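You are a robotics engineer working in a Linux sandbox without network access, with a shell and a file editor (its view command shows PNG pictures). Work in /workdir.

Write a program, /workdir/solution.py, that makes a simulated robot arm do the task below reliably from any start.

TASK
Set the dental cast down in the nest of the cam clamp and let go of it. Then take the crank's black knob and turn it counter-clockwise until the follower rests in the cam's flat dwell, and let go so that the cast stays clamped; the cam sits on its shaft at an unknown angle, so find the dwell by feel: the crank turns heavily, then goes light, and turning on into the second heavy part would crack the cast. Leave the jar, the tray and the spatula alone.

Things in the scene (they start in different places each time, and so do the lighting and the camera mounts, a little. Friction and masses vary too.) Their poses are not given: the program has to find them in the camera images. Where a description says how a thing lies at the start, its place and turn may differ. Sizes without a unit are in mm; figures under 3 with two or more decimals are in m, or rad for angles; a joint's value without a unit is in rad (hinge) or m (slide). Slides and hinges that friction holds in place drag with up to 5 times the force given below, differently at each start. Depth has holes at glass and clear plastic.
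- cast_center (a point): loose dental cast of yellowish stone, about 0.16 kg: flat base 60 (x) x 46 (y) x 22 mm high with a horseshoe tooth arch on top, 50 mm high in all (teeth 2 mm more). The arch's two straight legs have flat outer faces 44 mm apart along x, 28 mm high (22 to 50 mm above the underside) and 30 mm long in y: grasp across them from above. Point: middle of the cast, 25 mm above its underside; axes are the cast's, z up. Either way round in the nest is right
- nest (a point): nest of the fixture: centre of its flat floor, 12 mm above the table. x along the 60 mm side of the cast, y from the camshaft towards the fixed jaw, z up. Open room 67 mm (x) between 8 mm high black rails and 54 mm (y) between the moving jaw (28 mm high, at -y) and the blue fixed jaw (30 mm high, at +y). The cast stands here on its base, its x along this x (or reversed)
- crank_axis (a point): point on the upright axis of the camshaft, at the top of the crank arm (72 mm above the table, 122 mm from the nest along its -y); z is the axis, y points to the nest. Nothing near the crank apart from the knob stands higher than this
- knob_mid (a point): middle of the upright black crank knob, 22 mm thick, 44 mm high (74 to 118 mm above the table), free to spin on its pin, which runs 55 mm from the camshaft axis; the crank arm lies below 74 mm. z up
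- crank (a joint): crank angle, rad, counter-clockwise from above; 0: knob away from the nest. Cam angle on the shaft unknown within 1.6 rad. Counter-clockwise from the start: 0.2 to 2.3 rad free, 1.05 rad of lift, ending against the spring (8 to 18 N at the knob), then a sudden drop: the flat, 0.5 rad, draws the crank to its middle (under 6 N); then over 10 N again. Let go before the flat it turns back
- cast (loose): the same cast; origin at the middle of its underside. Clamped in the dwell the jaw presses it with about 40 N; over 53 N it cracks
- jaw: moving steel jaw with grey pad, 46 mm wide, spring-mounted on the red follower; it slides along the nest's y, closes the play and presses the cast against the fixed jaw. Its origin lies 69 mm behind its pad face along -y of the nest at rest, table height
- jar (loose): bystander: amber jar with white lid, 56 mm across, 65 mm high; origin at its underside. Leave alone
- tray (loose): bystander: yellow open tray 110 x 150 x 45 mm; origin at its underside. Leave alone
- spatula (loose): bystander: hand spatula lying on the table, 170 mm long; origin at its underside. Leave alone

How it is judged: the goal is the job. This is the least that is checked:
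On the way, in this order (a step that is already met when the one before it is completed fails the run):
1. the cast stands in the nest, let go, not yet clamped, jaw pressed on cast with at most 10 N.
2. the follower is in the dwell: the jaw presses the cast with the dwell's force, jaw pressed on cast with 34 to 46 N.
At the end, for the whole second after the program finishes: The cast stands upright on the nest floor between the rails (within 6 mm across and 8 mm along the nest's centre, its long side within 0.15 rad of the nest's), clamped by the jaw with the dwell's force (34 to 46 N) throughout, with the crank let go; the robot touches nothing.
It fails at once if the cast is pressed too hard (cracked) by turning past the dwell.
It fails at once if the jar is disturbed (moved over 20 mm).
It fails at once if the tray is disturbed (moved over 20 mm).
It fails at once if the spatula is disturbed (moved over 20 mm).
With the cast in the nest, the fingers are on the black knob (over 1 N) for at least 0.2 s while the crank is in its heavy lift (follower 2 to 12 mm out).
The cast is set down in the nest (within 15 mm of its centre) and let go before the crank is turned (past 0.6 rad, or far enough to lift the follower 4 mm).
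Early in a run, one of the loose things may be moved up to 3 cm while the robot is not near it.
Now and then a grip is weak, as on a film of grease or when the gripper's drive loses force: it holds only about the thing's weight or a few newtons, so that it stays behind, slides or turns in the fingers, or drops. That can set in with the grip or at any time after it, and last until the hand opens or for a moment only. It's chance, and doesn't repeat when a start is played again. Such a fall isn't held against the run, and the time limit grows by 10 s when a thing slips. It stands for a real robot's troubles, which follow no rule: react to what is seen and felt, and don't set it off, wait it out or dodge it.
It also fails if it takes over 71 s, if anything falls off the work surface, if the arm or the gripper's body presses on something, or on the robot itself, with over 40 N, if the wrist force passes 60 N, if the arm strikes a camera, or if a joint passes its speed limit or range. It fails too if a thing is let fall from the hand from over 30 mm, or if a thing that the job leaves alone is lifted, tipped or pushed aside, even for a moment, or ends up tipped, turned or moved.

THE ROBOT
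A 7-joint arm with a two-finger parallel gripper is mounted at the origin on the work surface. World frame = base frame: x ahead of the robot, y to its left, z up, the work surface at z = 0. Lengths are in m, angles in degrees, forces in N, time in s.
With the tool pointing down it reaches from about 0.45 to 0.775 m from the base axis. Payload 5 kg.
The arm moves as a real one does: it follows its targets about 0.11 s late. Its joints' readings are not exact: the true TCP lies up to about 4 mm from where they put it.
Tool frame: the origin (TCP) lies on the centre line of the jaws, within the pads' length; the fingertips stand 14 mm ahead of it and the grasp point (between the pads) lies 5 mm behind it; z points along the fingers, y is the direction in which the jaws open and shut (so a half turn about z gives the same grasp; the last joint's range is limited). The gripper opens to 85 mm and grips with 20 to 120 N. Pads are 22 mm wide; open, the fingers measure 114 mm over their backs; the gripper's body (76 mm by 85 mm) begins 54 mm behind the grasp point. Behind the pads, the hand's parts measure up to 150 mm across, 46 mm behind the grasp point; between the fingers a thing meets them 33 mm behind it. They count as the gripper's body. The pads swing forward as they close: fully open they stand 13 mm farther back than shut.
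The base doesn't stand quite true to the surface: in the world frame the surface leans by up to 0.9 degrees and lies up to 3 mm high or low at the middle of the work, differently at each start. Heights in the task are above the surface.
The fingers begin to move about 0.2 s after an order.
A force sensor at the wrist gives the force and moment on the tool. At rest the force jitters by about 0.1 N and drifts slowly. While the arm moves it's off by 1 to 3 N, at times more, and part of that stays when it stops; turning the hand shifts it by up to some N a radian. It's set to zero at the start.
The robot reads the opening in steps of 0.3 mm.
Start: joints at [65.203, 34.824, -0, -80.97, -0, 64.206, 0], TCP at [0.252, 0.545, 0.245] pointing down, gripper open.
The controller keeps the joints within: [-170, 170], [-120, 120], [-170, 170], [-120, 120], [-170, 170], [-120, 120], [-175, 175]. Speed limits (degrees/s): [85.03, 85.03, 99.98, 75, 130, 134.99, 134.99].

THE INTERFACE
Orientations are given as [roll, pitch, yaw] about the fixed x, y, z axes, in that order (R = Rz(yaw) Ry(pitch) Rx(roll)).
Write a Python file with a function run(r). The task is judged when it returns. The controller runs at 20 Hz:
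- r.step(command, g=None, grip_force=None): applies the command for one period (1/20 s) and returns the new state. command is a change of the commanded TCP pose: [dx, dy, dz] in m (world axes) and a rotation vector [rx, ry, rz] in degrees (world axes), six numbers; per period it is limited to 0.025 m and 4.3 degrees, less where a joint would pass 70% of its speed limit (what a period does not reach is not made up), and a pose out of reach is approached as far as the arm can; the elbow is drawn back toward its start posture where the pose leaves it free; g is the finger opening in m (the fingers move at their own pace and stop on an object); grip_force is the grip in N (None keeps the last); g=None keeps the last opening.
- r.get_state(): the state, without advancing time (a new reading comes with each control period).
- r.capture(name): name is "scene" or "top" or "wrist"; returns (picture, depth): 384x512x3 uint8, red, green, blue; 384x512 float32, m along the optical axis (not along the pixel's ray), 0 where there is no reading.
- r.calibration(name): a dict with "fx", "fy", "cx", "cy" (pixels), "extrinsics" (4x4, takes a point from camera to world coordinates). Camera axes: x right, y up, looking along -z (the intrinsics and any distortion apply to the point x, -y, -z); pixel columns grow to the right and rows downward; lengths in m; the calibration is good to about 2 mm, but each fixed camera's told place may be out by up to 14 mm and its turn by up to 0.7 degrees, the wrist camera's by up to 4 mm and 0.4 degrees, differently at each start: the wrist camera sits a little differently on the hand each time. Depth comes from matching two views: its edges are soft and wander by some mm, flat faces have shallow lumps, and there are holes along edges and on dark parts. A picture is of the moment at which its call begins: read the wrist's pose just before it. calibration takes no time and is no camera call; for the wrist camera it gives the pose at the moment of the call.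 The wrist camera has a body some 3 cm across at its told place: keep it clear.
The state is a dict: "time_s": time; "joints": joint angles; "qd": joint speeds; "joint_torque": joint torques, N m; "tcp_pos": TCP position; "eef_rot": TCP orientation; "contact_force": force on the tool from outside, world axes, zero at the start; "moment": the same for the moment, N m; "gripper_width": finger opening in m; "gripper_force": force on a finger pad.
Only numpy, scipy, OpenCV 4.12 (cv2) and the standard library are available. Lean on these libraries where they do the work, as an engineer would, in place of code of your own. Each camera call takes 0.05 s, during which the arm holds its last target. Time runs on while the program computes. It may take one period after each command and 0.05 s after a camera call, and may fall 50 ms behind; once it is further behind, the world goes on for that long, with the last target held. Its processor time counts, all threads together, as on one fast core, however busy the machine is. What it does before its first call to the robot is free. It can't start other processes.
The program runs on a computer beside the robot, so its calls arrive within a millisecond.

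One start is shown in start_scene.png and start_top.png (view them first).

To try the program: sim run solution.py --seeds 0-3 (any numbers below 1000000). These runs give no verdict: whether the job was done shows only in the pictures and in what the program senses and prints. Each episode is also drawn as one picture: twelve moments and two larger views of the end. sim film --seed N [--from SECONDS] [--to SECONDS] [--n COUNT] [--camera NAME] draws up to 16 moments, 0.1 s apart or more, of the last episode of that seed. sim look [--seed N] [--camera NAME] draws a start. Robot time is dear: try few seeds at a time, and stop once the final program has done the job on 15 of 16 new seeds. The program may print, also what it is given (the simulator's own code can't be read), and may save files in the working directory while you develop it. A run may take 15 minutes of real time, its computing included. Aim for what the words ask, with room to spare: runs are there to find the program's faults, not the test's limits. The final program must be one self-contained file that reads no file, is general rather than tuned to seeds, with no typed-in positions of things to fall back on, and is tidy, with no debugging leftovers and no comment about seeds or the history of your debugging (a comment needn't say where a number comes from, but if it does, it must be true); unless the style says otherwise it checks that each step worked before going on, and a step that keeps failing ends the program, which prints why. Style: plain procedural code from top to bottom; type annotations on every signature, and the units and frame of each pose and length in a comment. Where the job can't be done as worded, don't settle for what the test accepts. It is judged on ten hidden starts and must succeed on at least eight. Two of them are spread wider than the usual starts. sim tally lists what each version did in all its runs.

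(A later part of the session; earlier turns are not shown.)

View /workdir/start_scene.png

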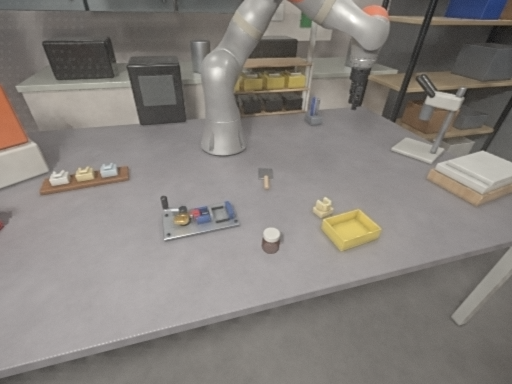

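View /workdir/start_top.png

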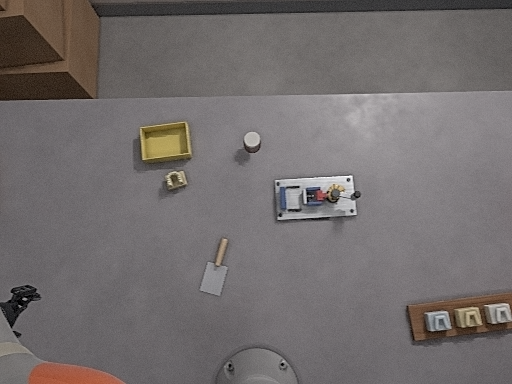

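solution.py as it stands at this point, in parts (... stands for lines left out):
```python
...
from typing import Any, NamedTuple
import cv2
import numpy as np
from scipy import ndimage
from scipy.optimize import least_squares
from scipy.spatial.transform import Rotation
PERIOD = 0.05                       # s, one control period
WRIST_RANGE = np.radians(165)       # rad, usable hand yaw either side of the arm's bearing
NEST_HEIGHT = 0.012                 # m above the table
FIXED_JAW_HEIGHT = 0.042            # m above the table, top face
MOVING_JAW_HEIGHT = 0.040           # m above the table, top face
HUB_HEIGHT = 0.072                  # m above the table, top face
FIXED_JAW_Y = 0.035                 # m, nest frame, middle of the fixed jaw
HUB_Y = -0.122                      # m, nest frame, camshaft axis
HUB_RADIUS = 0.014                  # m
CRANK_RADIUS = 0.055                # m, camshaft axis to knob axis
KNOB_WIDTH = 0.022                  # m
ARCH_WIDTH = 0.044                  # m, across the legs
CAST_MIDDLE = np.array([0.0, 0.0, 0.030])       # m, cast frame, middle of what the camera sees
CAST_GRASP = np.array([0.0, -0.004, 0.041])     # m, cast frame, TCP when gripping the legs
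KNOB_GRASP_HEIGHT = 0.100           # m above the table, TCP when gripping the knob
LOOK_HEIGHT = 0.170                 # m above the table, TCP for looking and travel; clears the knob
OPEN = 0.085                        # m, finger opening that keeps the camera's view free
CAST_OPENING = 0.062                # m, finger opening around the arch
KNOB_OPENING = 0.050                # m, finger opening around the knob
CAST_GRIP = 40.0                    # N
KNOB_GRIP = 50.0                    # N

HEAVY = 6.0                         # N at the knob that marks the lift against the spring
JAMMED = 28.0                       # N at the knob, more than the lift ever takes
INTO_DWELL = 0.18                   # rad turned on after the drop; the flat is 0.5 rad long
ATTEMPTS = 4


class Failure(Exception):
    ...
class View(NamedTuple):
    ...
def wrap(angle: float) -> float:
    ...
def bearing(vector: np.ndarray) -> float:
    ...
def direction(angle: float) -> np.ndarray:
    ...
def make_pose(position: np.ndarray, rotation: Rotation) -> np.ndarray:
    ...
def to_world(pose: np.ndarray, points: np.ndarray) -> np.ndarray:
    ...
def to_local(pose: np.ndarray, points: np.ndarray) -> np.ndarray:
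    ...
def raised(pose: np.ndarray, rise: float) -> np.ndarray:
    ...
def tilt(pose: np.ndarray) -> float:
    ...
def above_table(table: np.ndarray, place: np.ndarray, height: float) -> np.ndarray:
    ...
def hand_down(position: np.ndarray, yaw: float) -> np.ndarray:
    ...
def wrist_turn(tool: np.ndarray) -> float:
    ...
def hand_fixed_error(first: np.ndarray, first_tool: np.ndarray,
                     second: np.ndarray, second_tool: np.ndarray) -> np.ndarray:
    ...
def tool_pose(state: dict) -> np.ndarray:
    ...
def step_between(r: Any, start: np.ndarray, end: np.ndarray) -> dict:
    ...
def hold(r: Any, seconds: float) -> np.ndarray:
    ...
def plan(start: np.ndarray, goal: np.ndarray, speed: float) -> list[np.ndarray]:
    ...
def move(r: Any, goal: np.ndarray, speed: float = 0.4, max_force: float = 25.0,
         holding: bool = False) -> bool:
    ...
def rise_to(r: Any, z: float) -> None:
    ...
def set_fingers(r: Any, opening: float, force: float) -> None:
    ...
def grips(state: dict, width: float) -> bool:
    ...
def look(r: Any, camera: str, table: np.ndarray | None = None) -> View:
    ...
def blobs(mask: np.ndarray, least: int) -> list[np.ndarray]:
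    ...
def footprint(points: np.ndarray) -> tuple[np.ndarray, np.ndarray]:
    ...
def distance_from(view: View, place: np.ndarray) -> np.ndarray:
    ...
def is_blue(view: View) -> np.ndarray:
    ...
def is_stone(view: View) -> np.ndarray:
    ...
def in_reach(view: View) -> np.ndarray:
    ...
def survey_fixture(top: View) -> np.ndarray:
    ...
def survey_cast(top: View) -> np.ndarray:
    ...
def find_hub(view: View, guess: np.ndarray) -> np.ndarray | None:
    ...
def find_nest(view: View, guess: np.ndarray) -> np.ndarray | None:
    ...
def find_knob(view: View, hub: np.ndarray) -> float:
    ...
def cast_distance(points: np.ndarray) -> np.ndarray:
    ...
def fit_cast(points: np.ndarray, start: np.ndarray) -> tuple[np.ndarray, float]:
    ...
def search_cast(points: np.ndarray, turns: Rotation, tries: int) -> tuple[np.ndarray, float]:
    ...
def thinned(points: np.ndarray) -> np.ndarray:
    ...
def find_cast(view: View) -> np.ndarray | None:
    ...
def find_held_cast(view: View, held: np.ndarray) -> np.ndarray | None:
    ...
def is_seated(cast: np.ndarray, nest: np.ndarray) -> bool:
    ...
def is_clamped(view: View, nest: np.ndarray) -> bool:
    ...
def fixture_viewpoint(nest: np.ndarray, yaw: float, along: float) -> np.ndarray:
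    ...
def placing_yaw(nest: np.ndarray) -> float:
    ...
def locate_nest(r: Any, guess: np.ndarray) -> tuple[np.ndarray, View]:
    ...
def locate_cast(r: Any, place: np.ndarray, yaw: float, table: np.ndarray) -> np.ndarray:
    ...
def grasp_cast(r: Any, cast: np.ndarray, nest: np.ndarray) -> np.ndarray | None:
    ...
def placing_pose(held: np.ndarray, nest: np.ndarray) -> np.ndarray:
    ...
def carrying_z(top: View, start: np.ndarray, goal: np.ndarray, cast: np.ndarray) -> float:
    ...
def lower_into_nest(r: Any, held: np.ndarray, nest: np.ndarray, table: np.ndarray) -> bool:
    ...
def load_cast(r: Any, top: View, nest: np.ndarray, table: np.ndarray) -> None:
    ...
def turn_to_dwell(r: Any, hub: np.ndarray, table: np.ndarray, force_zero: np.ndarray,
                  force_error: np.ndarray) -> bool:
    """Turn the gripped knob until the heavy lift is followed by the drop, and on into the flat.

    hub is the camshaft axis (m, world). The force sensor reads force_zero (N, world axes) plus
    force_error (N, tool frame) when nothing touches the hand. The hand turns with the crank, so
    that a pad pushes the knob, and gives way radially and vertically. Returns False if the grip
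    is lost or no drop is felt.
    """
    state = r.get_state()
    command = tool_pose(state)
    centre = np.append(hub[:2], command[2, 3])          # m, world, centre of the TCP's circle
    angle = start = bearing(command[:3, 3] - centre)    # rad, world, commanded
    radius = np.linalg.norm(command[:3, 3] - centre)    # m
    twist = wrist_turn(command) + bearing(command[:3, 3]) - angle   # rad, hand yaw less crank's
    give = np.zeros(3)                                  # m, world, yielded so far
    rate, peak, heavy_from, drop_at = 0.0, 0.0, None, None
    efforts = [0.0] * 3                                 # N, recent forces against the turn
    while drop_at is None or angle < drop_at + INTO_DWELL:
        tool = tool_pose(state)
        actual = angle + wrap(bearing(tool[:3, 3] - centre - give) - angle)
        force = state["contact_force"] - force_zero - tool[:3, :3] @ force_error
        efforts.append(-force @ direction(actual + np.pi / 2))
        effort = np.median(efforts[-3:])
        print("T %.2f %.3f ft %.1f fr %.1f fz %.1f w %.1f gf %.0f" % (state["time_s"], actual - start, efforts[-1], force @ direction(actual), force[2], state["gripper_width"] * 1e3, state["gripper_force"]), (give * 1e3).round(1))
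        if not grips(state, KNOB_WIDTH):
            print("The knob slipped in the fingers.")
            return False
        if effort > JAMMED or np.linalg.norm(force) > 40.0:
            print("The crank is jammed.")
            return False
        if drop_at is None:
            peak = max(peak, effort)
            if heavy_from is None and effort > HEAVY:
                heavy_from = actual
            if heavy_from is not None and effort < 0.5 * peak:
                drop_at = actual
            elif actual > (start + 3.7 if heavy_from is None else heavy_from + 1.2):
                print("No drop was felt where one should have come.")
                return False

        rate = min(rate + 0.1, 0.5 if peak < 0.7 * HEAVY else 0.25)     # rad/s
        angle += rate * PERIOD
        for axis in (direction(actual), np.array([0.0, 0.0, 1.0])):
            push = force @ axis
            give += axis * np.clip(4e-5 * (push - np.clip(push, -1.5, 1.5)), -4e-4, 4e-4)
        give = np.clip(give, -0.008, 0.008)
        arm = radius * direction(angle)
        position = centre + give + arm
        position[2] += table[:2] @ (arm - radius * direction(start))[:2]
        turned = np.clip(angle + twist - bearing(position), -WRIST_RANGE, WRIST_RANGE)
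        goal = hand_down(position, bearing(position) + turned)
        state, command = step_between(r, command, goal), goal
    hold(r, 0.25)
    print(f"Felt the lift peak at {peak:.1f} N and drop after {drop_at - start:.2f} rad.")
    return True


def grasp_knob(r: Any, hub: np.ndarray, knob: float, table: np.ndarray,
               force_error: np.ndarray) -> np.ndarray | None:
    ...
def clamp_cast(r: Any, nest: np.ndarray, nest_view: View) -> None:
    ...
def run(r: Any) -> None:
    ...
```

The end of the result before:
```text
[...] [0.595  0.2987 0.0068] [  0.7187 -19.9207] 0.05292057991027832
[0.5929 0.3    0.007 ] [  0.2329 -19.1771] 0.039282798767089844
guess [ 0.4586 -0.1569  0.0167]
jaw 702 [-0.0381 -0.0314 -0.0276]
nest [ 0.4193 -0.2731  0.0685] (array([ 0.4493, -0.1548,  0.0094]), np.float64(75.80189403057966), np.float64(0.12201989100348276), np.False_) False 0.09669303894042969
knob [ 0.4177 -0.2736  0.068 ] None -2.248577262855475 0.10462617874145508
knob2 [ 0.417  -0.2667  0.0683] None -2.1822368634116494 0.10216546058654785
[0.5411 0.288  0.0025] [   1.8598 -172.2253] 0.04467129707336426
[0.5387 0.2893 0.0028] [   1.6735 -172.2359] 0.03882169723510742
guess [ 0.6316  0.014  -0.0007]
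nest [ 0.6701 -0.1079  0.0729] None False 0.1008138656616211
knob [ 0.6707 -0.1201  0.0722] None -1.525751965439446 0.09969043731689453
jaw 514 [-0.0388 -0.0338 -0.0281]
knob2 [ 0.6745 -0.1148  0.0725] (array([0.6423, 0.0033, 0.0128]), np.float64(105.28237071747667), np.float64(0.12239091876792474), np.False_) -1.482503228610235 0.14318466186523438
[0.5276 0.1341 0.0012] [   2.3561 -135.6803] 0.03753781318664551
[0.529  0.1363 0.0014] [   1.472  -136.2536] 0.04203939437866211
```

```bash
cd /workdir; time sim run solution.py --seeds 0-1 > o.txt; wc o.txt; awk '/ T /{n++; if(n%2)next} {print}' o.txt | cut -c1-170
```

```text
  231  3545 15529 o.txt
seed 0: ran (30.17 s, 0.22 s of it while the program computed)
  peaks (forces smoothed over 0.04 s; joint_speed as a share of its limit): {'wrist_N': 44.93, 'joint_speed': 0.5}
  printed:
    cast 4.8667 [ 0.0172  0.3346 -0.0083] 0.24800849720907694
    held [0.0047 0.0011 0.0412] [-179.8   -0.3   89.5]
    down [-0.0007 -0.0002  0.0006] [ 0.0001 -0.      0.0006]
    cast 15.5667 [-0.0022 -0.0007  0.0003] 0.6700478621153101
    errors [ 2.51 -0.63  0.  ] [-0.0023  0.0013  0.    ]
    T 21.47 -0.001 ft 2.0 fr 0.8 fz 9.8 w 20.7 gf 50 [0.  0.  0.4]
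    T 21.57 0.003 ft 4.5 fr -1.6 fz -4.2 w 20.7 gf 49 [0.  0.  0.8]
    T 21.67 0.019 ft 7.6 fr -1.8 fz -6.3 w 20.7 gf 49 [0.  0.  0.5]
    T 21.77 0.051 ft 6.6 fr -0.9 fz 3.6 w 20.7 gf 50 [0.  0.  0.2]
    T 21.87 0.079 ft 5.9 fr 0.0 fz 5.6 w 20.7 gf 50 [0.  0.  0.5]
    T 21.97 0.101 ft 6.1 fr -0.4 fz -3.1 w 20.7 gf 50 [0.  0.  0.7]
    T 22.07 0.125 ft 6.2 fr -0.4 fz -3.9 w 20.7 gf 49 [0.  0.  0.5]
    T 22.17 0.151 ft 6.3 fr 0.3 fz 1.6 w 20.7 gf 50 [0.  0.  0.4]
    T 22.27 0.177 ft 6.1 fr 0.5 fz 3.0 w 20.7 gf 50 [0.  0.  0.4]
    T 22.37 0.202 ft 6.6 fr 0.2 fz 0.3 w 20.7 gf 50 [0.  0.  0.5]
    T 22.47 0.226 ft 6.4 fr 0.9 fz -1.0 w 20.7 gf 50 [0.  0.  0.5]
    T 22.57 0.250 ft 6.1 fr 1.2 fz -0.9 w 20.7 gf 50 [0.  0.  0.5]
    T 22.67 0.277 ft 6.0 fr 1.4 fz -1.1 w 20.7 gf 50 [0.  0.  0.5]
    T 22.77 0.300 ft 6.2 fr 1.6 fz -1.0 w 20.7 gf 50 [0.  0.  0.5]
    T 22.87 0.326 ft 6.0 fr 0.8 fz -1.5 w 20.7 gf 50 [0.  0.  0.5]
    T 22.97 0.351 ft 7.1 fr 2.1 fz -1.6 w 20.7 gf 50 [0.  0.  0.5]
    T 23.07 0.377 ft 6.8 fr 2.1 fz -0.8 w 20.7 gf 50 [ 0.  -0.   0.5]
    T 23.17 0.401 ft 6.7 fr 1.7 fz -1.5 w 20.7 gf 50 [-0.  -0.1  0.5]
    T 23.27 0.426 ft 6.2 fr 1.9 fz -1.4 w 20.7 gf 50 [-0.  -0.1  0.5]
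    T 23.37 0.451 ft 5.9 fr 1.2 fz -1.6 w 20.7 gf 50 [-0.  -0.1  0.5]
    T 23.47 0.477 ft 6.3 fr 2.2 fz -1.5 w 20.7 gf 50 [-0.  -0.1  0.5]
    T 23.57 0.502 ft 5.8 fr 1.6 fz -1.5 w 20.7 gf 50 [-0.  -0.1  0.5]
    T 23.67 0.527 ft 7.2 fr 2.0 fz -1.7 w 20.7 gf 50 [-0.  -0.1  0.5]
    T 23.77 0.551 ft 6.5 fr 1.5 fz -1.0 w 20.7 gf 50 [-0.1 -0.2  0.5]
    T 23.87 0.577 ft 6.4 fr 1.7 fz -1.5 w 20.7 gf 50 [-0.1 -0.2  0.5]
    T 23.97 0.601 ft 6.0 fr 1.9 fz -1.8 w 20.7 gf 50 [-0.1 -0.2  0.4]
    T 24.07 0.626 ft 6.8 fr 1.4 fz -1.8 w 20.7 gf 50 [-0.1 -0.2  0.4]
    T 24.17 0.652 ft 6.4 fr 1.7 fz -0.8 w 20.7 gf 50 [-0.1 -0.2  0.4]
    T 24.27 0.678 ft 6.0 fr 1.8 fz -0.7 w 20.7 gf 50 [-0.1 -0.2  0.4]
    T 24.37 0.703 ft 6.6 fr 1.9 fz -1.0 w 20.7 gf 50 [-0.1 -0.3  0.4]
    T 24.47 0.727 ft 6.6 fr 2.2 fz -1.1 w 20.7 gf 50 [-0.1 -0.3  0.4]
    T 24.57 0.752 ft 6.2 fr 1.4 fz -1.0 w 20.7 gf 50 [-0.1 -0.4  0.4]
    T 24.67 0.777 ft 6.7 fr 1.2 fz -1.4 w 20.7 gf 50 [-0.1 -0.4  0.4]
    T 24.77 0.802 ft 6.8 fr 1.9 fz -1.9 w 20.7 gf 50 [-0.1 -0.4  0.4]
    T 24.87 0.828 ft 6.5 fr 1.6 fz -1.5 w 20.7 gf 50 [-0.1 -0.4  0.4]
    T 24.97 0.853 ft 6.7 fr 1.5 fz -0.9 w 20.7 gf 50 [-0.1 -0.4  0.4]
    T 25.07 0.877 ft 6.0 fr 1.8 fz -1.2 w 20.7 gf 50 [-0.1 -0.4  0.4]
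    T 25.17 0.903 ft 6.4 fr 1.9 fz -1.3 w 20.7 gf 50 [-0.1 -0.5  0.4]
    T 25.27 0.928 ft 6.4 fr 2.3 fz -1.4 w 20.7 gf 50 [-0.1 -0.5  0.4]
    T 25.37 0.952 ft 6.4 fr 1.5 fz -1.2 w 20.7 gf 50 [-0.1 -0.6  0.4]
    T 25.47 0.977 ft 6.1 fr 1.3 fz -1.7 w 20.7 gf 50 [-0.1 -0.6  0.4]
    T 25.57 1.002 ft 6.2 fr 1.9 fz -1.9 w 20.7 gf 50 [-0.1 -0.6  0.3]
    T 25.67 1.028 ft 6.7 fr 1.4 fz -0.8 w 20.7 gf 50 [-0.1 -0.6  0.3]
    T 25.77 1.054 ft 6.2 fr 1.3 fz -0.5 w 20.7 gf 50 [-0.1 -0.6  0.3]
    T 25.87 1.078 ft 6.3 fr 1.8 fz -1.3 w 20.7 gf 50 [-0.1 -0.6  0.3]
    T 25.97 1.103 ft 6.4 fr 1.8 fz -1.1 w 20.7 gf 50 [-0.1 -0.6  0.3]
    T 26.07 1.129 ft 6.7 fr 2.0 fz -1.1 w 20.7 gf 50 [-0.1 -0.7  0.3]
    T 26.17 1.153 ft 6.0 fr 1.9 fz -2.3 w 20.7 gf 50 [-0.  -0.7  0.3]
    T 26.27 1.178 ft 6.6 fr 1.4 fz -1.3 w 20.7 gf 50 [-0.  -0.7  0.3]
    T 26.37 1.204 ft 6.7 fr 2.0 fz -0.6 w 20.7 gf 50 [-0.  -0.7  0.3]
    T 26.47 1.229 ft 6.0 fr 1.8 fz -0.7 w 20.7 gf 50 [-0.  -0.8  0.3]
    No drop was felt where one should have come.
    final [0.0004 0.0012 0.    ]
    jaw 735 [-0.03754796 -0.03143903 -0.01857265]
    Done: the cast is clamped in the nest.
seed 1: ran (29.72 s, 0.17 s of it while the program computed)
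  peaks (forces smoothed over 0.04 s; joint_speed as a share of its limit): {'wrist_N': 14.62, 'joint_speed': 0.54}
  printed:
    cast 4.875 [-0.0689  0.1581 -0.011 ] 1.7189747500096166
    held [-0.0045 -0.0031  0.0412] [178.2   0.5 -89.8]
    down [-0.0007  0.0002  0.0005] [ 0.0001 -0.      0.0003]
    cast 15.025 [-0.0014 -0.0001  0.0002] 1.6829443317845605
    errors [-0.87  1.49  0.  ] [-0.0017 -0.0018  0.    ]
    T 20.73 0.001 ft 0.7 fr -0.4 fz 6.9 w 20.7 gf 51 [0.  0.  0.2]
    T 20.82 0.004 ft 4.8 fr -0.3 fz 3.5 w 20.7 gf 50 [0.  0.  0.6]
    T 20.93 0.023 ft 7.1 fr 0.2 fz 0.7 w 20.7 gf 50 [0.  0.  0.7]
    T 21.02 0.051 ft 5.9 fr -0.2 fz 0.1 w 20.7 gf 50 [0.  0.  0.7]
    T 21.12 0.077 ft 5.9 fr -0.2 fz 0.1 w 20.7 gf 50 [0.  0.  0.7]
    T 21.23 0.101 ft 6.6 fr 0.3 fz -0.7 w 20.7 gf 50 [0.  0.  0.7]
    T 21.32 0.126 ft 6.5 fr 0.3 fz -0.3 w 20.7 gf 50 [0.  0.  0.7]
    T 21.43 0.151 ft 6.3 fr 0.6 fz -0.2 w 20.7 gf 50 [0.  0.  0.7]
    T 21.52 0.176 ft 6.6 fr 0.5 fz -0.5 w 20.7 gf 50 [0.  0.  0.7]
    T 21.62 0.200 ft 6.5 fr 1.1 fz -0.9 w 20.7 gf 50 [0.  0.  0.7]
    T 21.73 0.225 ft 6.7 fr 1.5 fz 0.1 w 20.7 gf 50 [0.  0.  0.7]
    T 21.82 0.251 ft 6.4 fr 1.1 fz -0.3 w 20.7 gf 50 [0.  0.  0.7]
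    T 21.93 0.275 ft 6.2 fr 1.5 fz -1.3 w 20.7 gf 50 [ 0.  -0.   0.7]
    T 22.02 0.300 ft 6.2 fr 1.5 fz -1.3 w 20.7 gf 50 [ 0.  -0.   0.7]
    T 22.12 0.325 ft 5.8 fr 1.6 fz -1.8 w 20.7 gf 50 [ 0.  -0.   0.7]
    T 22.23 0.350 ft 5.9 fr 2.0 fz -1.4 w 20.7 gf 50 [ 0.  -0.   0.7]
    T 22.32 0.375 ft 6.3 fr 2.0 fz -1.4 w 20.7 gf 50 [ 0.  -0.1  0.7]
    T 22.43 0.401 ft 6.5 fr 2.1 fz -1.4 w 20.7 gf 50 [ 0.  -0.1  0.7]
    T 22.52 0.426 ft 6.7 fr 1.8 fz -1.2 w 20.7 gf 50 [ 0.1 -0.1  0.7]
    T 22.62 0.451 ft 6.7 fr 1.7 fz -1.3 w 20.7 gf 50 [ 0.1 -0.1  0.7]
    T 22.73 0.475 ft 6.1 fr 2.4 fz -1.6 w 20.7 gf 50 [ 0.1 -0.2  0.7]
    T 22.82 0.501 ft 5.9 fr 1.8 fz -1.5 w 20.7 gf 50 [ 0.1 -0.2  0.7]
    T 22.93 0.525 ft 6.0 fr 1.6 fz -1.5 w 20.7 gf 50 [ 0.1 -0.2  0.7]
    T 23.02 0.550 ft 6.3 fr 1.8 fz -1.8 w 20.7 gf 50 [ 0.1 -0.2  0.7]
    T 23.12 0.576 ft 6.4 fr 1.6 fz -2.4 w 20.7 gf 50 [ 0.1 -0.2  0.6]
    T 23.23 0.601 ft 5.9 fr 2.3 fz -1.3 w 20.7 gf 50 [ 0.2 -0.3  0.6]
    T 23.32 0.625 ft 6.8 fr 1.4 fz -0.9 w 20.7 gf 50 [ 0.2 -0.3  0.6]
    T 23.43 0.651 ft 6.4 fr 1.7 fz -1.2 w 20.7 gf 50 [ 0.2 -0.3  0.6]
    T 23.52 0.677 ft 6.4 fr 1.8 fz -1.5 w 20.7 gf 50 [ 0.2 -0.3  0.6]
    T 23.62 0.700 ft 6.9 fr 1.8 fz -1.1 w 20.7 gf 50 [ 0.2 -0.3  0.6]
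    T 23.73 0.725 ft 6.7 fr 1.6 fz -1.7 w 20.7 gf 50 [ 0.3 -0.4  0.6]
    T 23.82 0.751 ft 6.3 fr 2.6 fz -1.6 w 20.7 gf 50 [ 0.3 -0.4  0.6]
    T 23.93 0.775 ft 6.3 fr 2.2 fz -1.6 w 20.7 gf 50 [ 0.3 -0.4  0.6]
    T 24.02 0.800 ft 5.9 fr 1.7 fz -1.6 w 20.7 gf 50 [ 0.4 -0.5  0.6]
    T 24.12 0.827 ft 6.5 fr 2.0 fz -1.4 w 20.7 gf 50 [ 0.4 -0.5  0.6]
    T 24.23 0.851 ft 6.4 fr 1.8 fz -1.4 w 20.7 gf 50 [ 0.4 -0.5  0.6]
    T 24.32 0.876 ft 6.8 fr 2.7 fz -1.6 w 20.7 gf 50 [ 0.4 -0.5  0.6]
    T 24.43 0.901 ft 6.7 fr 2.3 fz -1.8 w 20.7 gf 50 [ 0.5 -0.6  0.5]
    T 24.52 0.926 ft 6.4 fr 2.0 fz -1.7 w 20.7 gf 50 [ 0.6 -0.6  0.5]
    T 24.62 0.951 ft 6.3 fr 1.4 fz -1.7 w 20.7 gf 50 [ 0.6 -0.6  0.5]
    T 24.73 0.976 ft 6.0 fr 2.0 fz -1.2 w 20.7 gf 50 [ 0.6 -0.6  0.5]
    T 24.82 1.002 ft 6.3 fr 1.9 fz -1.5 w 20.7 gf 50 [ 0.6 -0.6  0.5]
    T 24.93 1.027 ft 6.3 fr 2.1 fz -1.3 w 20.7 gf 50 [ 0.7 -0.7  0.5]
    T 25.02 1.052 ft 6.3 fr 2.4 fz -1.3 w 20.7 gf 50 [ 0.7 -0.7  0.5]
    T 25.12 1.077 ft 6.3 fr 2.2 fz -1.0 w 20.7 gf 50 [ 0.8 -0.7  0.5]
    T 25.23 1.102 ft 6.5 fr 1.7 fz -1.0 w 20.7 gf 50 [ 0.8 -0.7  0.5]
    T 25.32 1.126 ft 6.3 fr 2.0 fz -0.9 w 20.7 gf 50 [ 0.9 -0.7  0.5]
    T 25.43 1.152 ft 6.4 fr 1.7 fz -1.1 w 20.7 gf 50 [ 0.9 -0.7  0.5]
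    T 25.52 1.177 ft 6.6 fr 2.3 fz -1.9 w 20.7 gf 50 [ 0.9 -0.8  0.5]
    T 25.62 1.201 ft 6.6 fr 2.6 fz -1.7 w 20.7 gf 50 [ 1.  -0.8  0.5]
    T 25.73 1.227 ft 6.8 fr 2.4 fz -1.6 w 20.7 gf 50 [ 1.1 -0.8  0.5]
    No drop was felt where one should have come.
    final [0.0001 0.0024 0.0002]
    jaw 725 [-0.03751534 -0.03121621 -0.01741993]
    Done: the cast is clamped in the nest.
seed 0 drawn, picture: /workdir/pics/film_11_0.png
seed 1 drawn, picture: /workdir/pics/film_11_1.png
2 run

real	0m50.752s
user	0m0.024s
sys	0m0.014s
```

View /workdir/pics/film_11_0.png

```bash
cd /workdir; cat > rec_tail.py <<'E'

import pickle, time
_run = run
class Rec:
    def __init__(s, r): s.r, s.log, s.shots = r, [], []
    def step(s, c, g=None, f=None):
        st = s.r.step(c, g, f); s.log.append((np.array(c), g, st)); return st
    def get_state(s): return s.r.get_state()
    def calibration(s, n): return s.r.calibration(n)
    def capture(s, n):
        st, cal = s.r.get_state(), s.r.calibration(n); p, d = s.r.capture(n); s.shots.append((cal, p, d, st)); return p, d
def run(r):
    q = Rec(r); name = 'd/r_%d.pkl' % (time.time_ns() // 1000 % 10**11); print(name)
    try: _run(q)
    finally: pickle.dump((q.log, q.shots), open(name, 'wb'))
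E
python3 - <<'E'
s=open('solution.py').read()
s=s.replace("HEAVY = 6.0 ","HEAVY = 10.0 ").replace("effort < 0.5 * peak","effort < peak - 5").replace("0.5 if peak < 0.7 * HEAVY else 0.25","0.45 if peak < 9 else 0.25")
open('dev.py','w').write(s+open('rec_tail.py').read())
E
sim run dev.py --seeds 0 > o.txt; awk '/ T /{n++; if(n%2)next} {print}' o.txt | cut -c1-170
cat > tr.py <<'E'
import pickle,sys,numpy as np
np.set_printoptions(precision=2,suppress=True,linewidth=200)
log,sh=pickle.load(open(sys.argv[1],'rb'));a,b=float(sys.argv[2]),float(sys.argv[3]);th=float(sys.argv[4]) if len(sys.argv)>4 else 0
for c,g,s in log:
    if a<=s['time_s']<=b and np.linalg.norm(s['contact_force'])>=th: print('%.2f'%s['time_s'],s['tcp_pos']*1e3,s['contact_force'],s['moment'],'%.1f %.1f'%(s['gripper_width']*1e3,s['gripper_force']),g)
E
python3 tr.py $(ls -t d/r_*|head -1) 0 21.6 6.5
```

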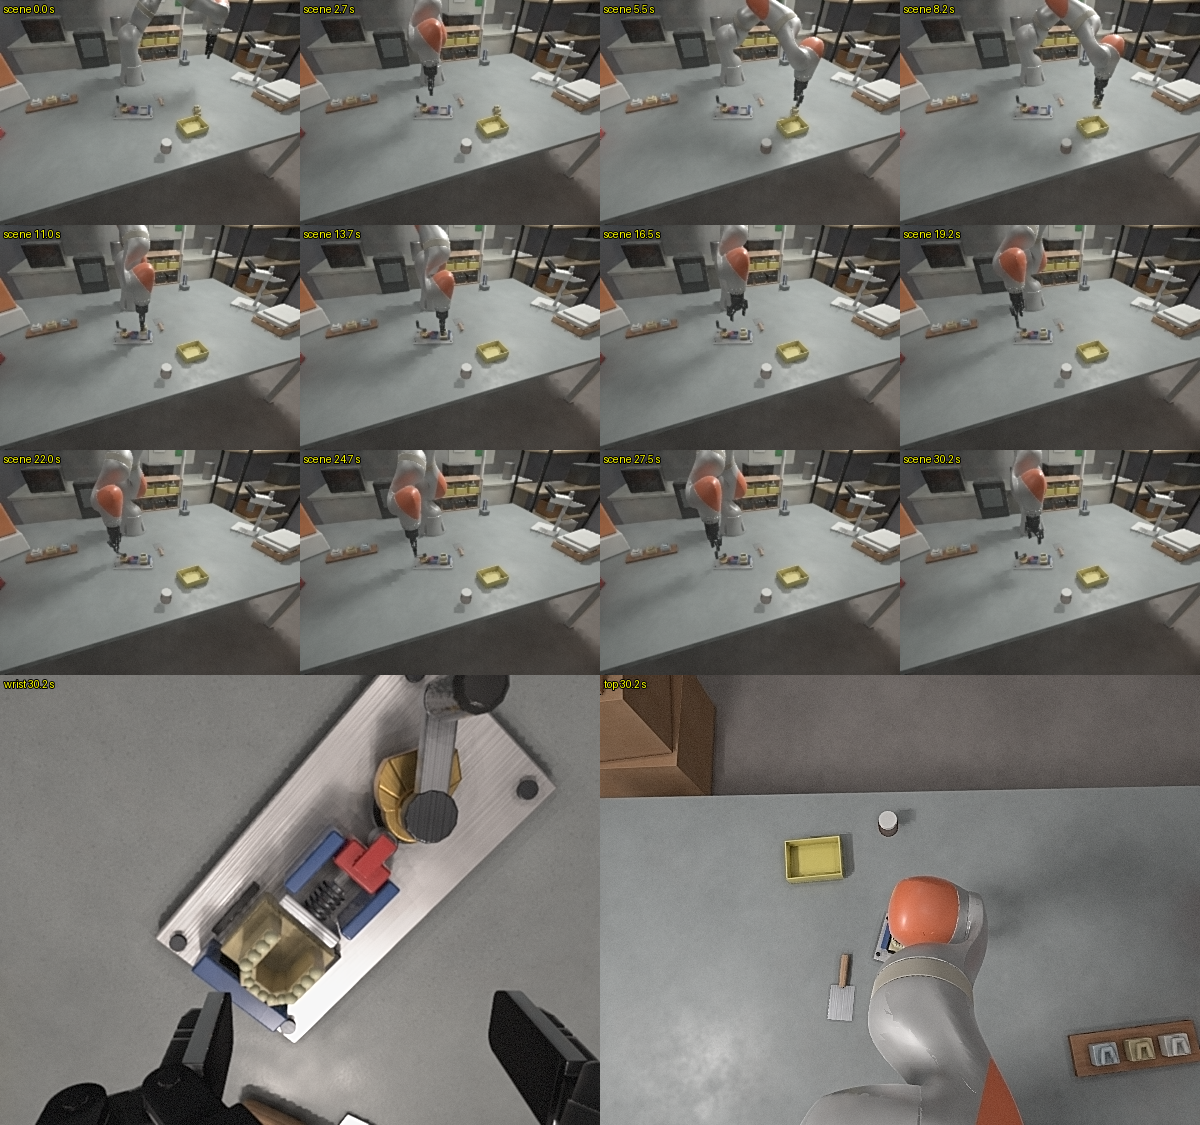

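```text
seed 0: ran (33.82 s, 0.28 s of it while the program computed)
  peaks (forces smoothed over 0.04 s; joint_speed as a share of its limit): {'wrist_N': 46.03, 'joint_speed': 0.51}
  printed:
    d/r_24838018508.pkl
    cast 4.7667 [ 0.017   0.3343 -0.0083] 0.3965676632934543
    held [0.0048 0.0007 0.0411] [-179.5   -0.5   88.5]
    down [-0.0002 -0.0002  0.0005] [ 0.0002 -0.      0.0006]
    cast 15.4833 [-0.0007 -0.0004  0.0002] 0.8080987206171649
    errors [ 2.52 -0.63  0.  ] [-0.0022  0.0013  0.    ]
    T 21.47 -0.001 ft 2.2 fr 0.9 fz 10.4 w 20.7 gf 50 [0.  0.  0.4]
    T 21.57 0.003 ft 4.5 fr -1.6 fz -4.6 w 20.7 gf 49 [0.  0.  0.8]
    T 21.67 0.020 ft 7.3 fr -1.9 fz -7.3 w 20.7 gf 49 [0.  0.  0.4]
    T 21.77 0.061 ft 7.2 fr -0.2 fz 6.5 w 20.7 gf 51 [0.  0.  0.2]
    T 21.87 0.109 ft 6.4 fr 0.4 fz 5.3 w 20.7 gf 51 [0.  0.  0.7]
    T 21.97 0.150 ft 7.1 fr 0.2 fz -6.1 w 20.7 gf 49 [0.  0.  0.8]
    T 22.07 0.193 ft 6.7 fr 0.7 fz -4.1 w 20.7 gf 50 [0.  0.  0.4]
    T 22.17 0.242 ft 7.0 fr 1.8 fz 4.9 w 20.7 gf 51 [0.  0.  0.3]
    T 22.27 0.288 ft 6.6 fr 1.8 fz 4.1 w 20.7 gf 50 [ 0.  -0.   0.6]
    T 22.37 0.331 ft 7.2 fr 1.2 fz -3.9 w 20.7 gf 50 [-0.  -0.   0.7]
    T 22.47 0.374 ft 7.4 fr 2.3 fz -3.2 w 20.7 gf 50 [-0.  -0.   0.5]
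    T 22.57 0.421 ft 7.1 fr 2.5 fz 1.9 w 20.7 gf 50 [-0.  -0.1  0.4]
    T 22.67 0.468 ft 6.7 fr 2.2 fz 1.8 w 20.7 gf 50 [-0.1 -0.2  0.5]
    T 22.77 0.512 ft 6.8 fr 2.1 fz 0.6 w 20.7 gf 50 [-0.1 -0.2  0.5]
    T 22.87 0.557 ft 6.3 fr 1.0 fz -0.3 w 20.7 gf 50 [-0.1 -0.2  0.5]
    T 22.97 0.602 ft 7.6 fr 2.3 fz -0.7 w 20.7 gf 50 [-0.1 -0.3  0.5]
    T 23.07 0.648 ft 7.4 fr 2.4 fz 0.1 w 20.7 gf 50 [-0.1 -0.3  0.5]
    T 23.17 0.693 ft 7.4 fr 2.0 fz -1.0 w 20.7 gf 50 [-0.1 -0.4  0.5]
    T 23.27 0.738 ft 7.1 fr 2.4 fz -1.1 w 20.7 gf 50 [-0.1 -0.4  0.5]
    T 23.37 0.782 ft 6.5 fr 1.8 fz -1.3 w 20.7 gf 50 [-0.1 -0.5  0.5]
    T 23.47 0.828 ft 6.9 fr 2.8 fz -1.8 w 20.7 gf 50 [-0.1 -0.5  0.5]
    T 23.57 0.873 ft 6.1 fr 2.1 fz -1.8 w 20.7 gf 50 [-0.1 -0.6  0.4]
    T 23.67 0.918 ft 7.9 fr 1.9 fz -1.5 w 20.7 gf 50 [-0.1 -0.6  0.4]
    T 23.77 0.963 ft 6.8 fr 1.5 fz -0.8 w 20.7 gf 50 [-0.1 -0.6  0.4]
    T 23.87 1.008 ft 6.8 fr 2.3 fz -1.7 w 20.7 gf 50 [-0.1 -0.7  0.4]
    T 23.97 1.053 ft 6.4 fr 2.7 fz -1.9 w 20.7 gf 50 [-0.1 -0.8  0.4]
    T 24.07 1.098 ft 7.2 fr 1.2 fz -1.8 w 20.7 gf 50 [-0.1 -0.8  0.3]
    T 24.17 1.143 ft 6.8 fr 1.9 fz -0.7 w 20.7 gf 50 [-0.1 -0.8  0.3]
    T 24.27 1.189 ft 6.3 fr 2.4 fz -0.9 w 20.7 gf 50 [-0.1 -0.9  0.3]
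    T 24.37 1.234 ft 7.1 fr 2.0 fz -1.4 w 20.7 gf 50 [-0.  -0.9  0.3]
    T 24.47 1.279 ft 7.3 fr 2.5 fz -1.6 w 20.7 gf 50 [-0.  -1.   0.3]
    T 24.57 1.323 ft 6.4 fr 2.2 fz -1.6 w 20.7 gf 50 [ 0.  -1.1  0.3]
    T 24.67 1.370 ft 7.0 fr 1.4 fz -2.0 w 20.7 gf 50 [ 0.  -1.1  0.3]
    T 24.77 1.414 ft 7.4 fr 2.1 fz -2.1 w 20.7 gf 50 [ 0.  -1.1  0.3]
    T 24.87 1.460 ft 6.8 fr 2.0 fz -1.3 w 20.7 gf 50 [ 0.1 -1.1  0.2]
    T 24.97 1.504 ft 7.0 fr 1.7 fz -0.9 w 20.7 gf 50 [ 0.1 -1.2  0.2]
    T 25.07 1.549 ft 6.4 fr 2.6 fz -1.4 w 20.7 gf 50 [ 0.1 -1.2  0.2]
    T 25.17 1.595 ft 7.0 fr 2.5 fz -1.5 w 20.7 gf 50 [ 0.2 -1.3  0.2]
    T 25.27 1.640 ft 7.3 fr 2.8 fz -1.4 w 20.7 gf 50 [ 0.3 -1.4  0.2]
    T 25.37 1.684 ft 6.9 fr 1.8 fz -1.1 w 20.7 gf 50 [ 0.3 -1.4  0.2]
    T 25.47 1.729 ft 6.4 fr 2.1 fz -1.9 w 20.7 gf 50 [ 0.3 -1.4  0.2]
    T 25.57 1.775 ft 6.8 fr 2.7 fz -2.2 w 20.7 gf 50 [ 0.4 -1.5  0.1]
    T 25.67 1.821 ft 7.0 fr 1.3 fz -0.2 w 20.7 gf 50 [ 0.5 -1.5  0.1]
    T 25.77 1.865 ft 6.4 fr 1.8 fz 0.2 w 20.7 gf 50 [ 0.5 -1.5  0.1]
    T 25.87 1.909 ft 6.8 fr 2.6 fz -1.1 w 20.7 gf 50 [ 0.5 -1.5  0.1]
    T 25.97 1.955 ft 6.8 fr 2.4 fz -1.1 w 20.7 gf 50 [ 0.5 -1.6  0.1]
    T 26.07 1.999 ft 9.7 fr 2.8 fz -1.5 w 20.7 gf 50 [ 0.6 -1.6  0.1]
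    T 26.17 2.042 ft 8.8 fr 2.7 fz -2.7 w 20.7 gf 50 [ 0.7 -1.6  0.1]
    T 26.27 2.076 ft 8.2 fr 1.7 fz -1.0 w 20.7 gf 50 [ 0.8 -1.7  0. ]
    T 26.37 2.101 ft 9.6 fr 1.7 fz 0.1 w 20.7 gf 50 [ 0.8 -1.7  0. ]
    T 26.47 2.127 ft 9.5 fr 1.9 fz 0.1 w 20.7 gf 50 [ 0.8 -1.7  0. ]
    T 26.57 2.151 ft 8.6 fr 2.1 fz -0.4 w 20.7 gf 50 [ 0.8 -1.7  0. ]
    T 26.67 2.177 ft 8.8 fr 2.2 fz -0.5 w 20.7 gf 50 [ 0.9 -1.7  0. ]
    T 26.77 2.202 ft 9.1 fr 2.5 fz -1.2 w 20.7 gf 50 [ 0.9 -1.7  0. ]
    T 26.87 2.227 ft 8.8 fr 1.5 fz -1.2 w 20.7 gf 50 [ 1.  -1.7  0. ]
    T 26.97 2.252 ft 9.7 fr 2.2 fz -1.2 w 20.7 gf 50 [ 1.  -1.7  0. ]
    T 27.07 2.277 ft 8.9 fr 3.0 fz -1.6 w 20.7 gf 50 [ 1.1 -1.7  0. ]
    T 27.17 2.301 ft 9.8 fr 2.0 fz -1.4 w 20.7 gf 50 [ 1.2 -1.7 -0. ]
    T 27.27 2.326 ft 8.0 fr 2.0 fz -0.8 w 20.7 gf 50 [ 1.2 -1.7 -0. ]
    T 27.37 2.351 ft 9.2 fr 1.7 fz -1.3 w 20.7 gf 50 [ 1.2 -1.7 -0. ]
    T 27.47 2.376 ft 8.4 fr 1.8 fz -0.8 w 20.7 gf 50 [ 1.2 -1.7 -0. ]
    T 27.57 2.400 ft 9.7 fr 2.1 fz -1.7 w 20.7 gf 50 [ 1.3 -1.7 -0. ]
    T 27.67 2.426 ft 8.5 fr 1.7 fz -1.6 w 20.7 gf 50 [ 1.3 -1.7 -0. ]
    T 27.77 2.451 ft 8.5 fr 1.8 fz -0.9 w 20.7 gf 50 [ 1.4 -1.7 -0. ]
    T 27.87 2.476 ft 9.0 fr 1.9 fz -1.4 w 20.7 gf 50 [ 1.4 -1.7 -0. ]
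    T 27.97 2.501 ft 9.8 fr 1.9 fz -2.1 w 20.7 gf 50 [ 1.5 -1.7 -0. ]
    T 28.07 2.525 ft 8.6 fr 2.1 fz -1.2 w 20.7 gf 50 [ 1.5 -1.7 -0. ]
    T 28.17 2.550 ft 9.0 fr 2.1 fz -1.7 w 20.7 gf 50 [ 1.5 -1.7 -0. ]
    T 28.27 2.576 ft 7.8 fr 1.4 fz -1.0 w 20.7 gf 50 [ 1.6 -1.7 -0.1]
    T 28.37 2.602 ft 7.6 fr 2.1 fz -0.9 w 20.7 gf 50 [ 1.6 -1.7 -0.1]
    T 28.47 2.625 ft 8.1 fr 2.0 fz -1.3 w 20.7 gf 50 [ 1.6 -1.7 -0.1]
    T 28.57 2.646 ft 14.8 fr 2.1 fz -3.3 w 20.7 gf 50 [ 1.6 -1.7 -0.1]
    T 28.67 2.664 ft 19.9 fr 2.1 fz -3.8 w 20.7 gf 50 [ 1.7 -1.7 -0.3]
    T 28.77 2.689 ft 18.4 fr 0.7 fz 1.9 w 20.7 gf 51 [ 1.7 -1.7 -0.4]
    T 28.87 2.712 ft 17.8 fr 0.5 fz 1.9 w 20.7 gf 51 [ 1.7 -1.7 -0.3]
    T 28.97 2.741 ft 14.8 fr 2.3 fz 1.4 w 20.7 gf 51 [ 1.7 -1.7 -0.3]
    T 29.07 2.762 ft 15.8 fr 2.2 fz 0.7 w 20.7 gf 51 [ 1.8 -1.6 -0.3]
    T 29.17 2.787 ft 18.2 fr 1.7 fz -0.6 w 20.7 gf 50 [ 1.8 -1.6 -0.3]
    T 29.27 2.816 ft 10.6 fr 1.7 fz 1.8 w 20.7 gf 51 [ 1.8 -1.6 -0.3]
    T 29.37 2.842 ft 14.9 fr 1.6 fz -0.0 w 20.7 gf 50 [ 1.9 -1.6 -0.3]
    T 29.47 2.867 ft 15.0 fr 2.3 fz 0.3 w 20.7 gf 50 [ 1.9 -1.6 -0.3]
    T 29.57 2.890 ft 18.1 fr 1.5 fz -1.0 w 20.7 gf 50 [ 1.9 -1.6 -0.3]
    T 29.67 2.913 ft 18.4 fr 1.8 fz -2.0 w 20.7 gf 50 [ 1.9 -1.6 -0.3]
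    T 29.77 2.932 ft 19.8 fr 1.0 fz -2.9 w 20.7 gf 50 [ 2.  -1.5 -0.3]
    T 29.87 2.965 ft 18.1 fr 1.3 fz -0.5 w 20.7 gf 51 [ 2.1 -1.5 -0.4]
    Felt the lift peak at 18.4 N and drop after 2.83 rad.
    final [-0.0013  0.0028  0.0001]
    jaw 829 [-0.03764331 -0.02390123 -0.01905202]
    Done: the cast is clamped in the nest.
seed 0 drawn, picture: /workdir/pics/film_12_0.png
1 run
12.77 [483.42 -37.85  56.79] [-7.98  0.57 36.95] [0.16 1.87 0.01] 43.3 46.0 None
12.82 [483.47 -37.92  56.72] [-12.49   0.9   53.78] [0.23 2.83 0.02] 43.3 48.1 None
12.87 [483.48 -37.86  56.85] [-4.48  0.15 19.3 ] [0.05 1.14 0.04] 43.3 43.9 None
12.92 [483.57 -37.84  56.93] [-2.29 -0.25  8.5 ] [-0.03  0.66  0.03] 43.3 42.6 None
12.97 [483.54 -37.88  56.94] [-1.55 -0.34  6.49] [-0.05  0.48  0.03] 43.3 42.5 None
19.27 [ 419.38 -175.62  152.47] [-4.07 -5.98 -0.86] [-0.23  0.11 -0.05] 49.9 0.0 None
19.32 [ 415.   -180.11  150.21] [-3.41 -6.72 -1.04] [-0.24  0.14 -0.05] 49.9 0.0 None
19.37 [ 412.09 -183.05  148.7 ] [-3.12 -6.15 -1.38] [-0.24  0.13 -0.05] 49.9 0.0 None
21.27 [ 409.13 -185.07  102.26] [-11.57   6.99  14.62] [ 2.14  2.07 -0.02] 21.8 7.0 0.0
21.32 [ 409.62 -185.58  102.48] [-4.6  -3.24  9.79] [ 0.37  0.85 -0.03] 20.7 49.9 None
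21.37 [ 409.63 -185.52  102.48] [-3.85 -3.62 10.97] [ 0.21  0.63 -0.03] 20.7 49.9 None
21.42 [ 409.59 -185.53  102.43] [-3.95 -3.57 10.95] [ 0.22  0.65 -0.03] 20.7 49.9 None
21.47 [ 409.59 -185.49  102.46] [-3.98 -3.64 10.39] [ 0.24  0.65 -0.04] 20.7 50.0 None
```

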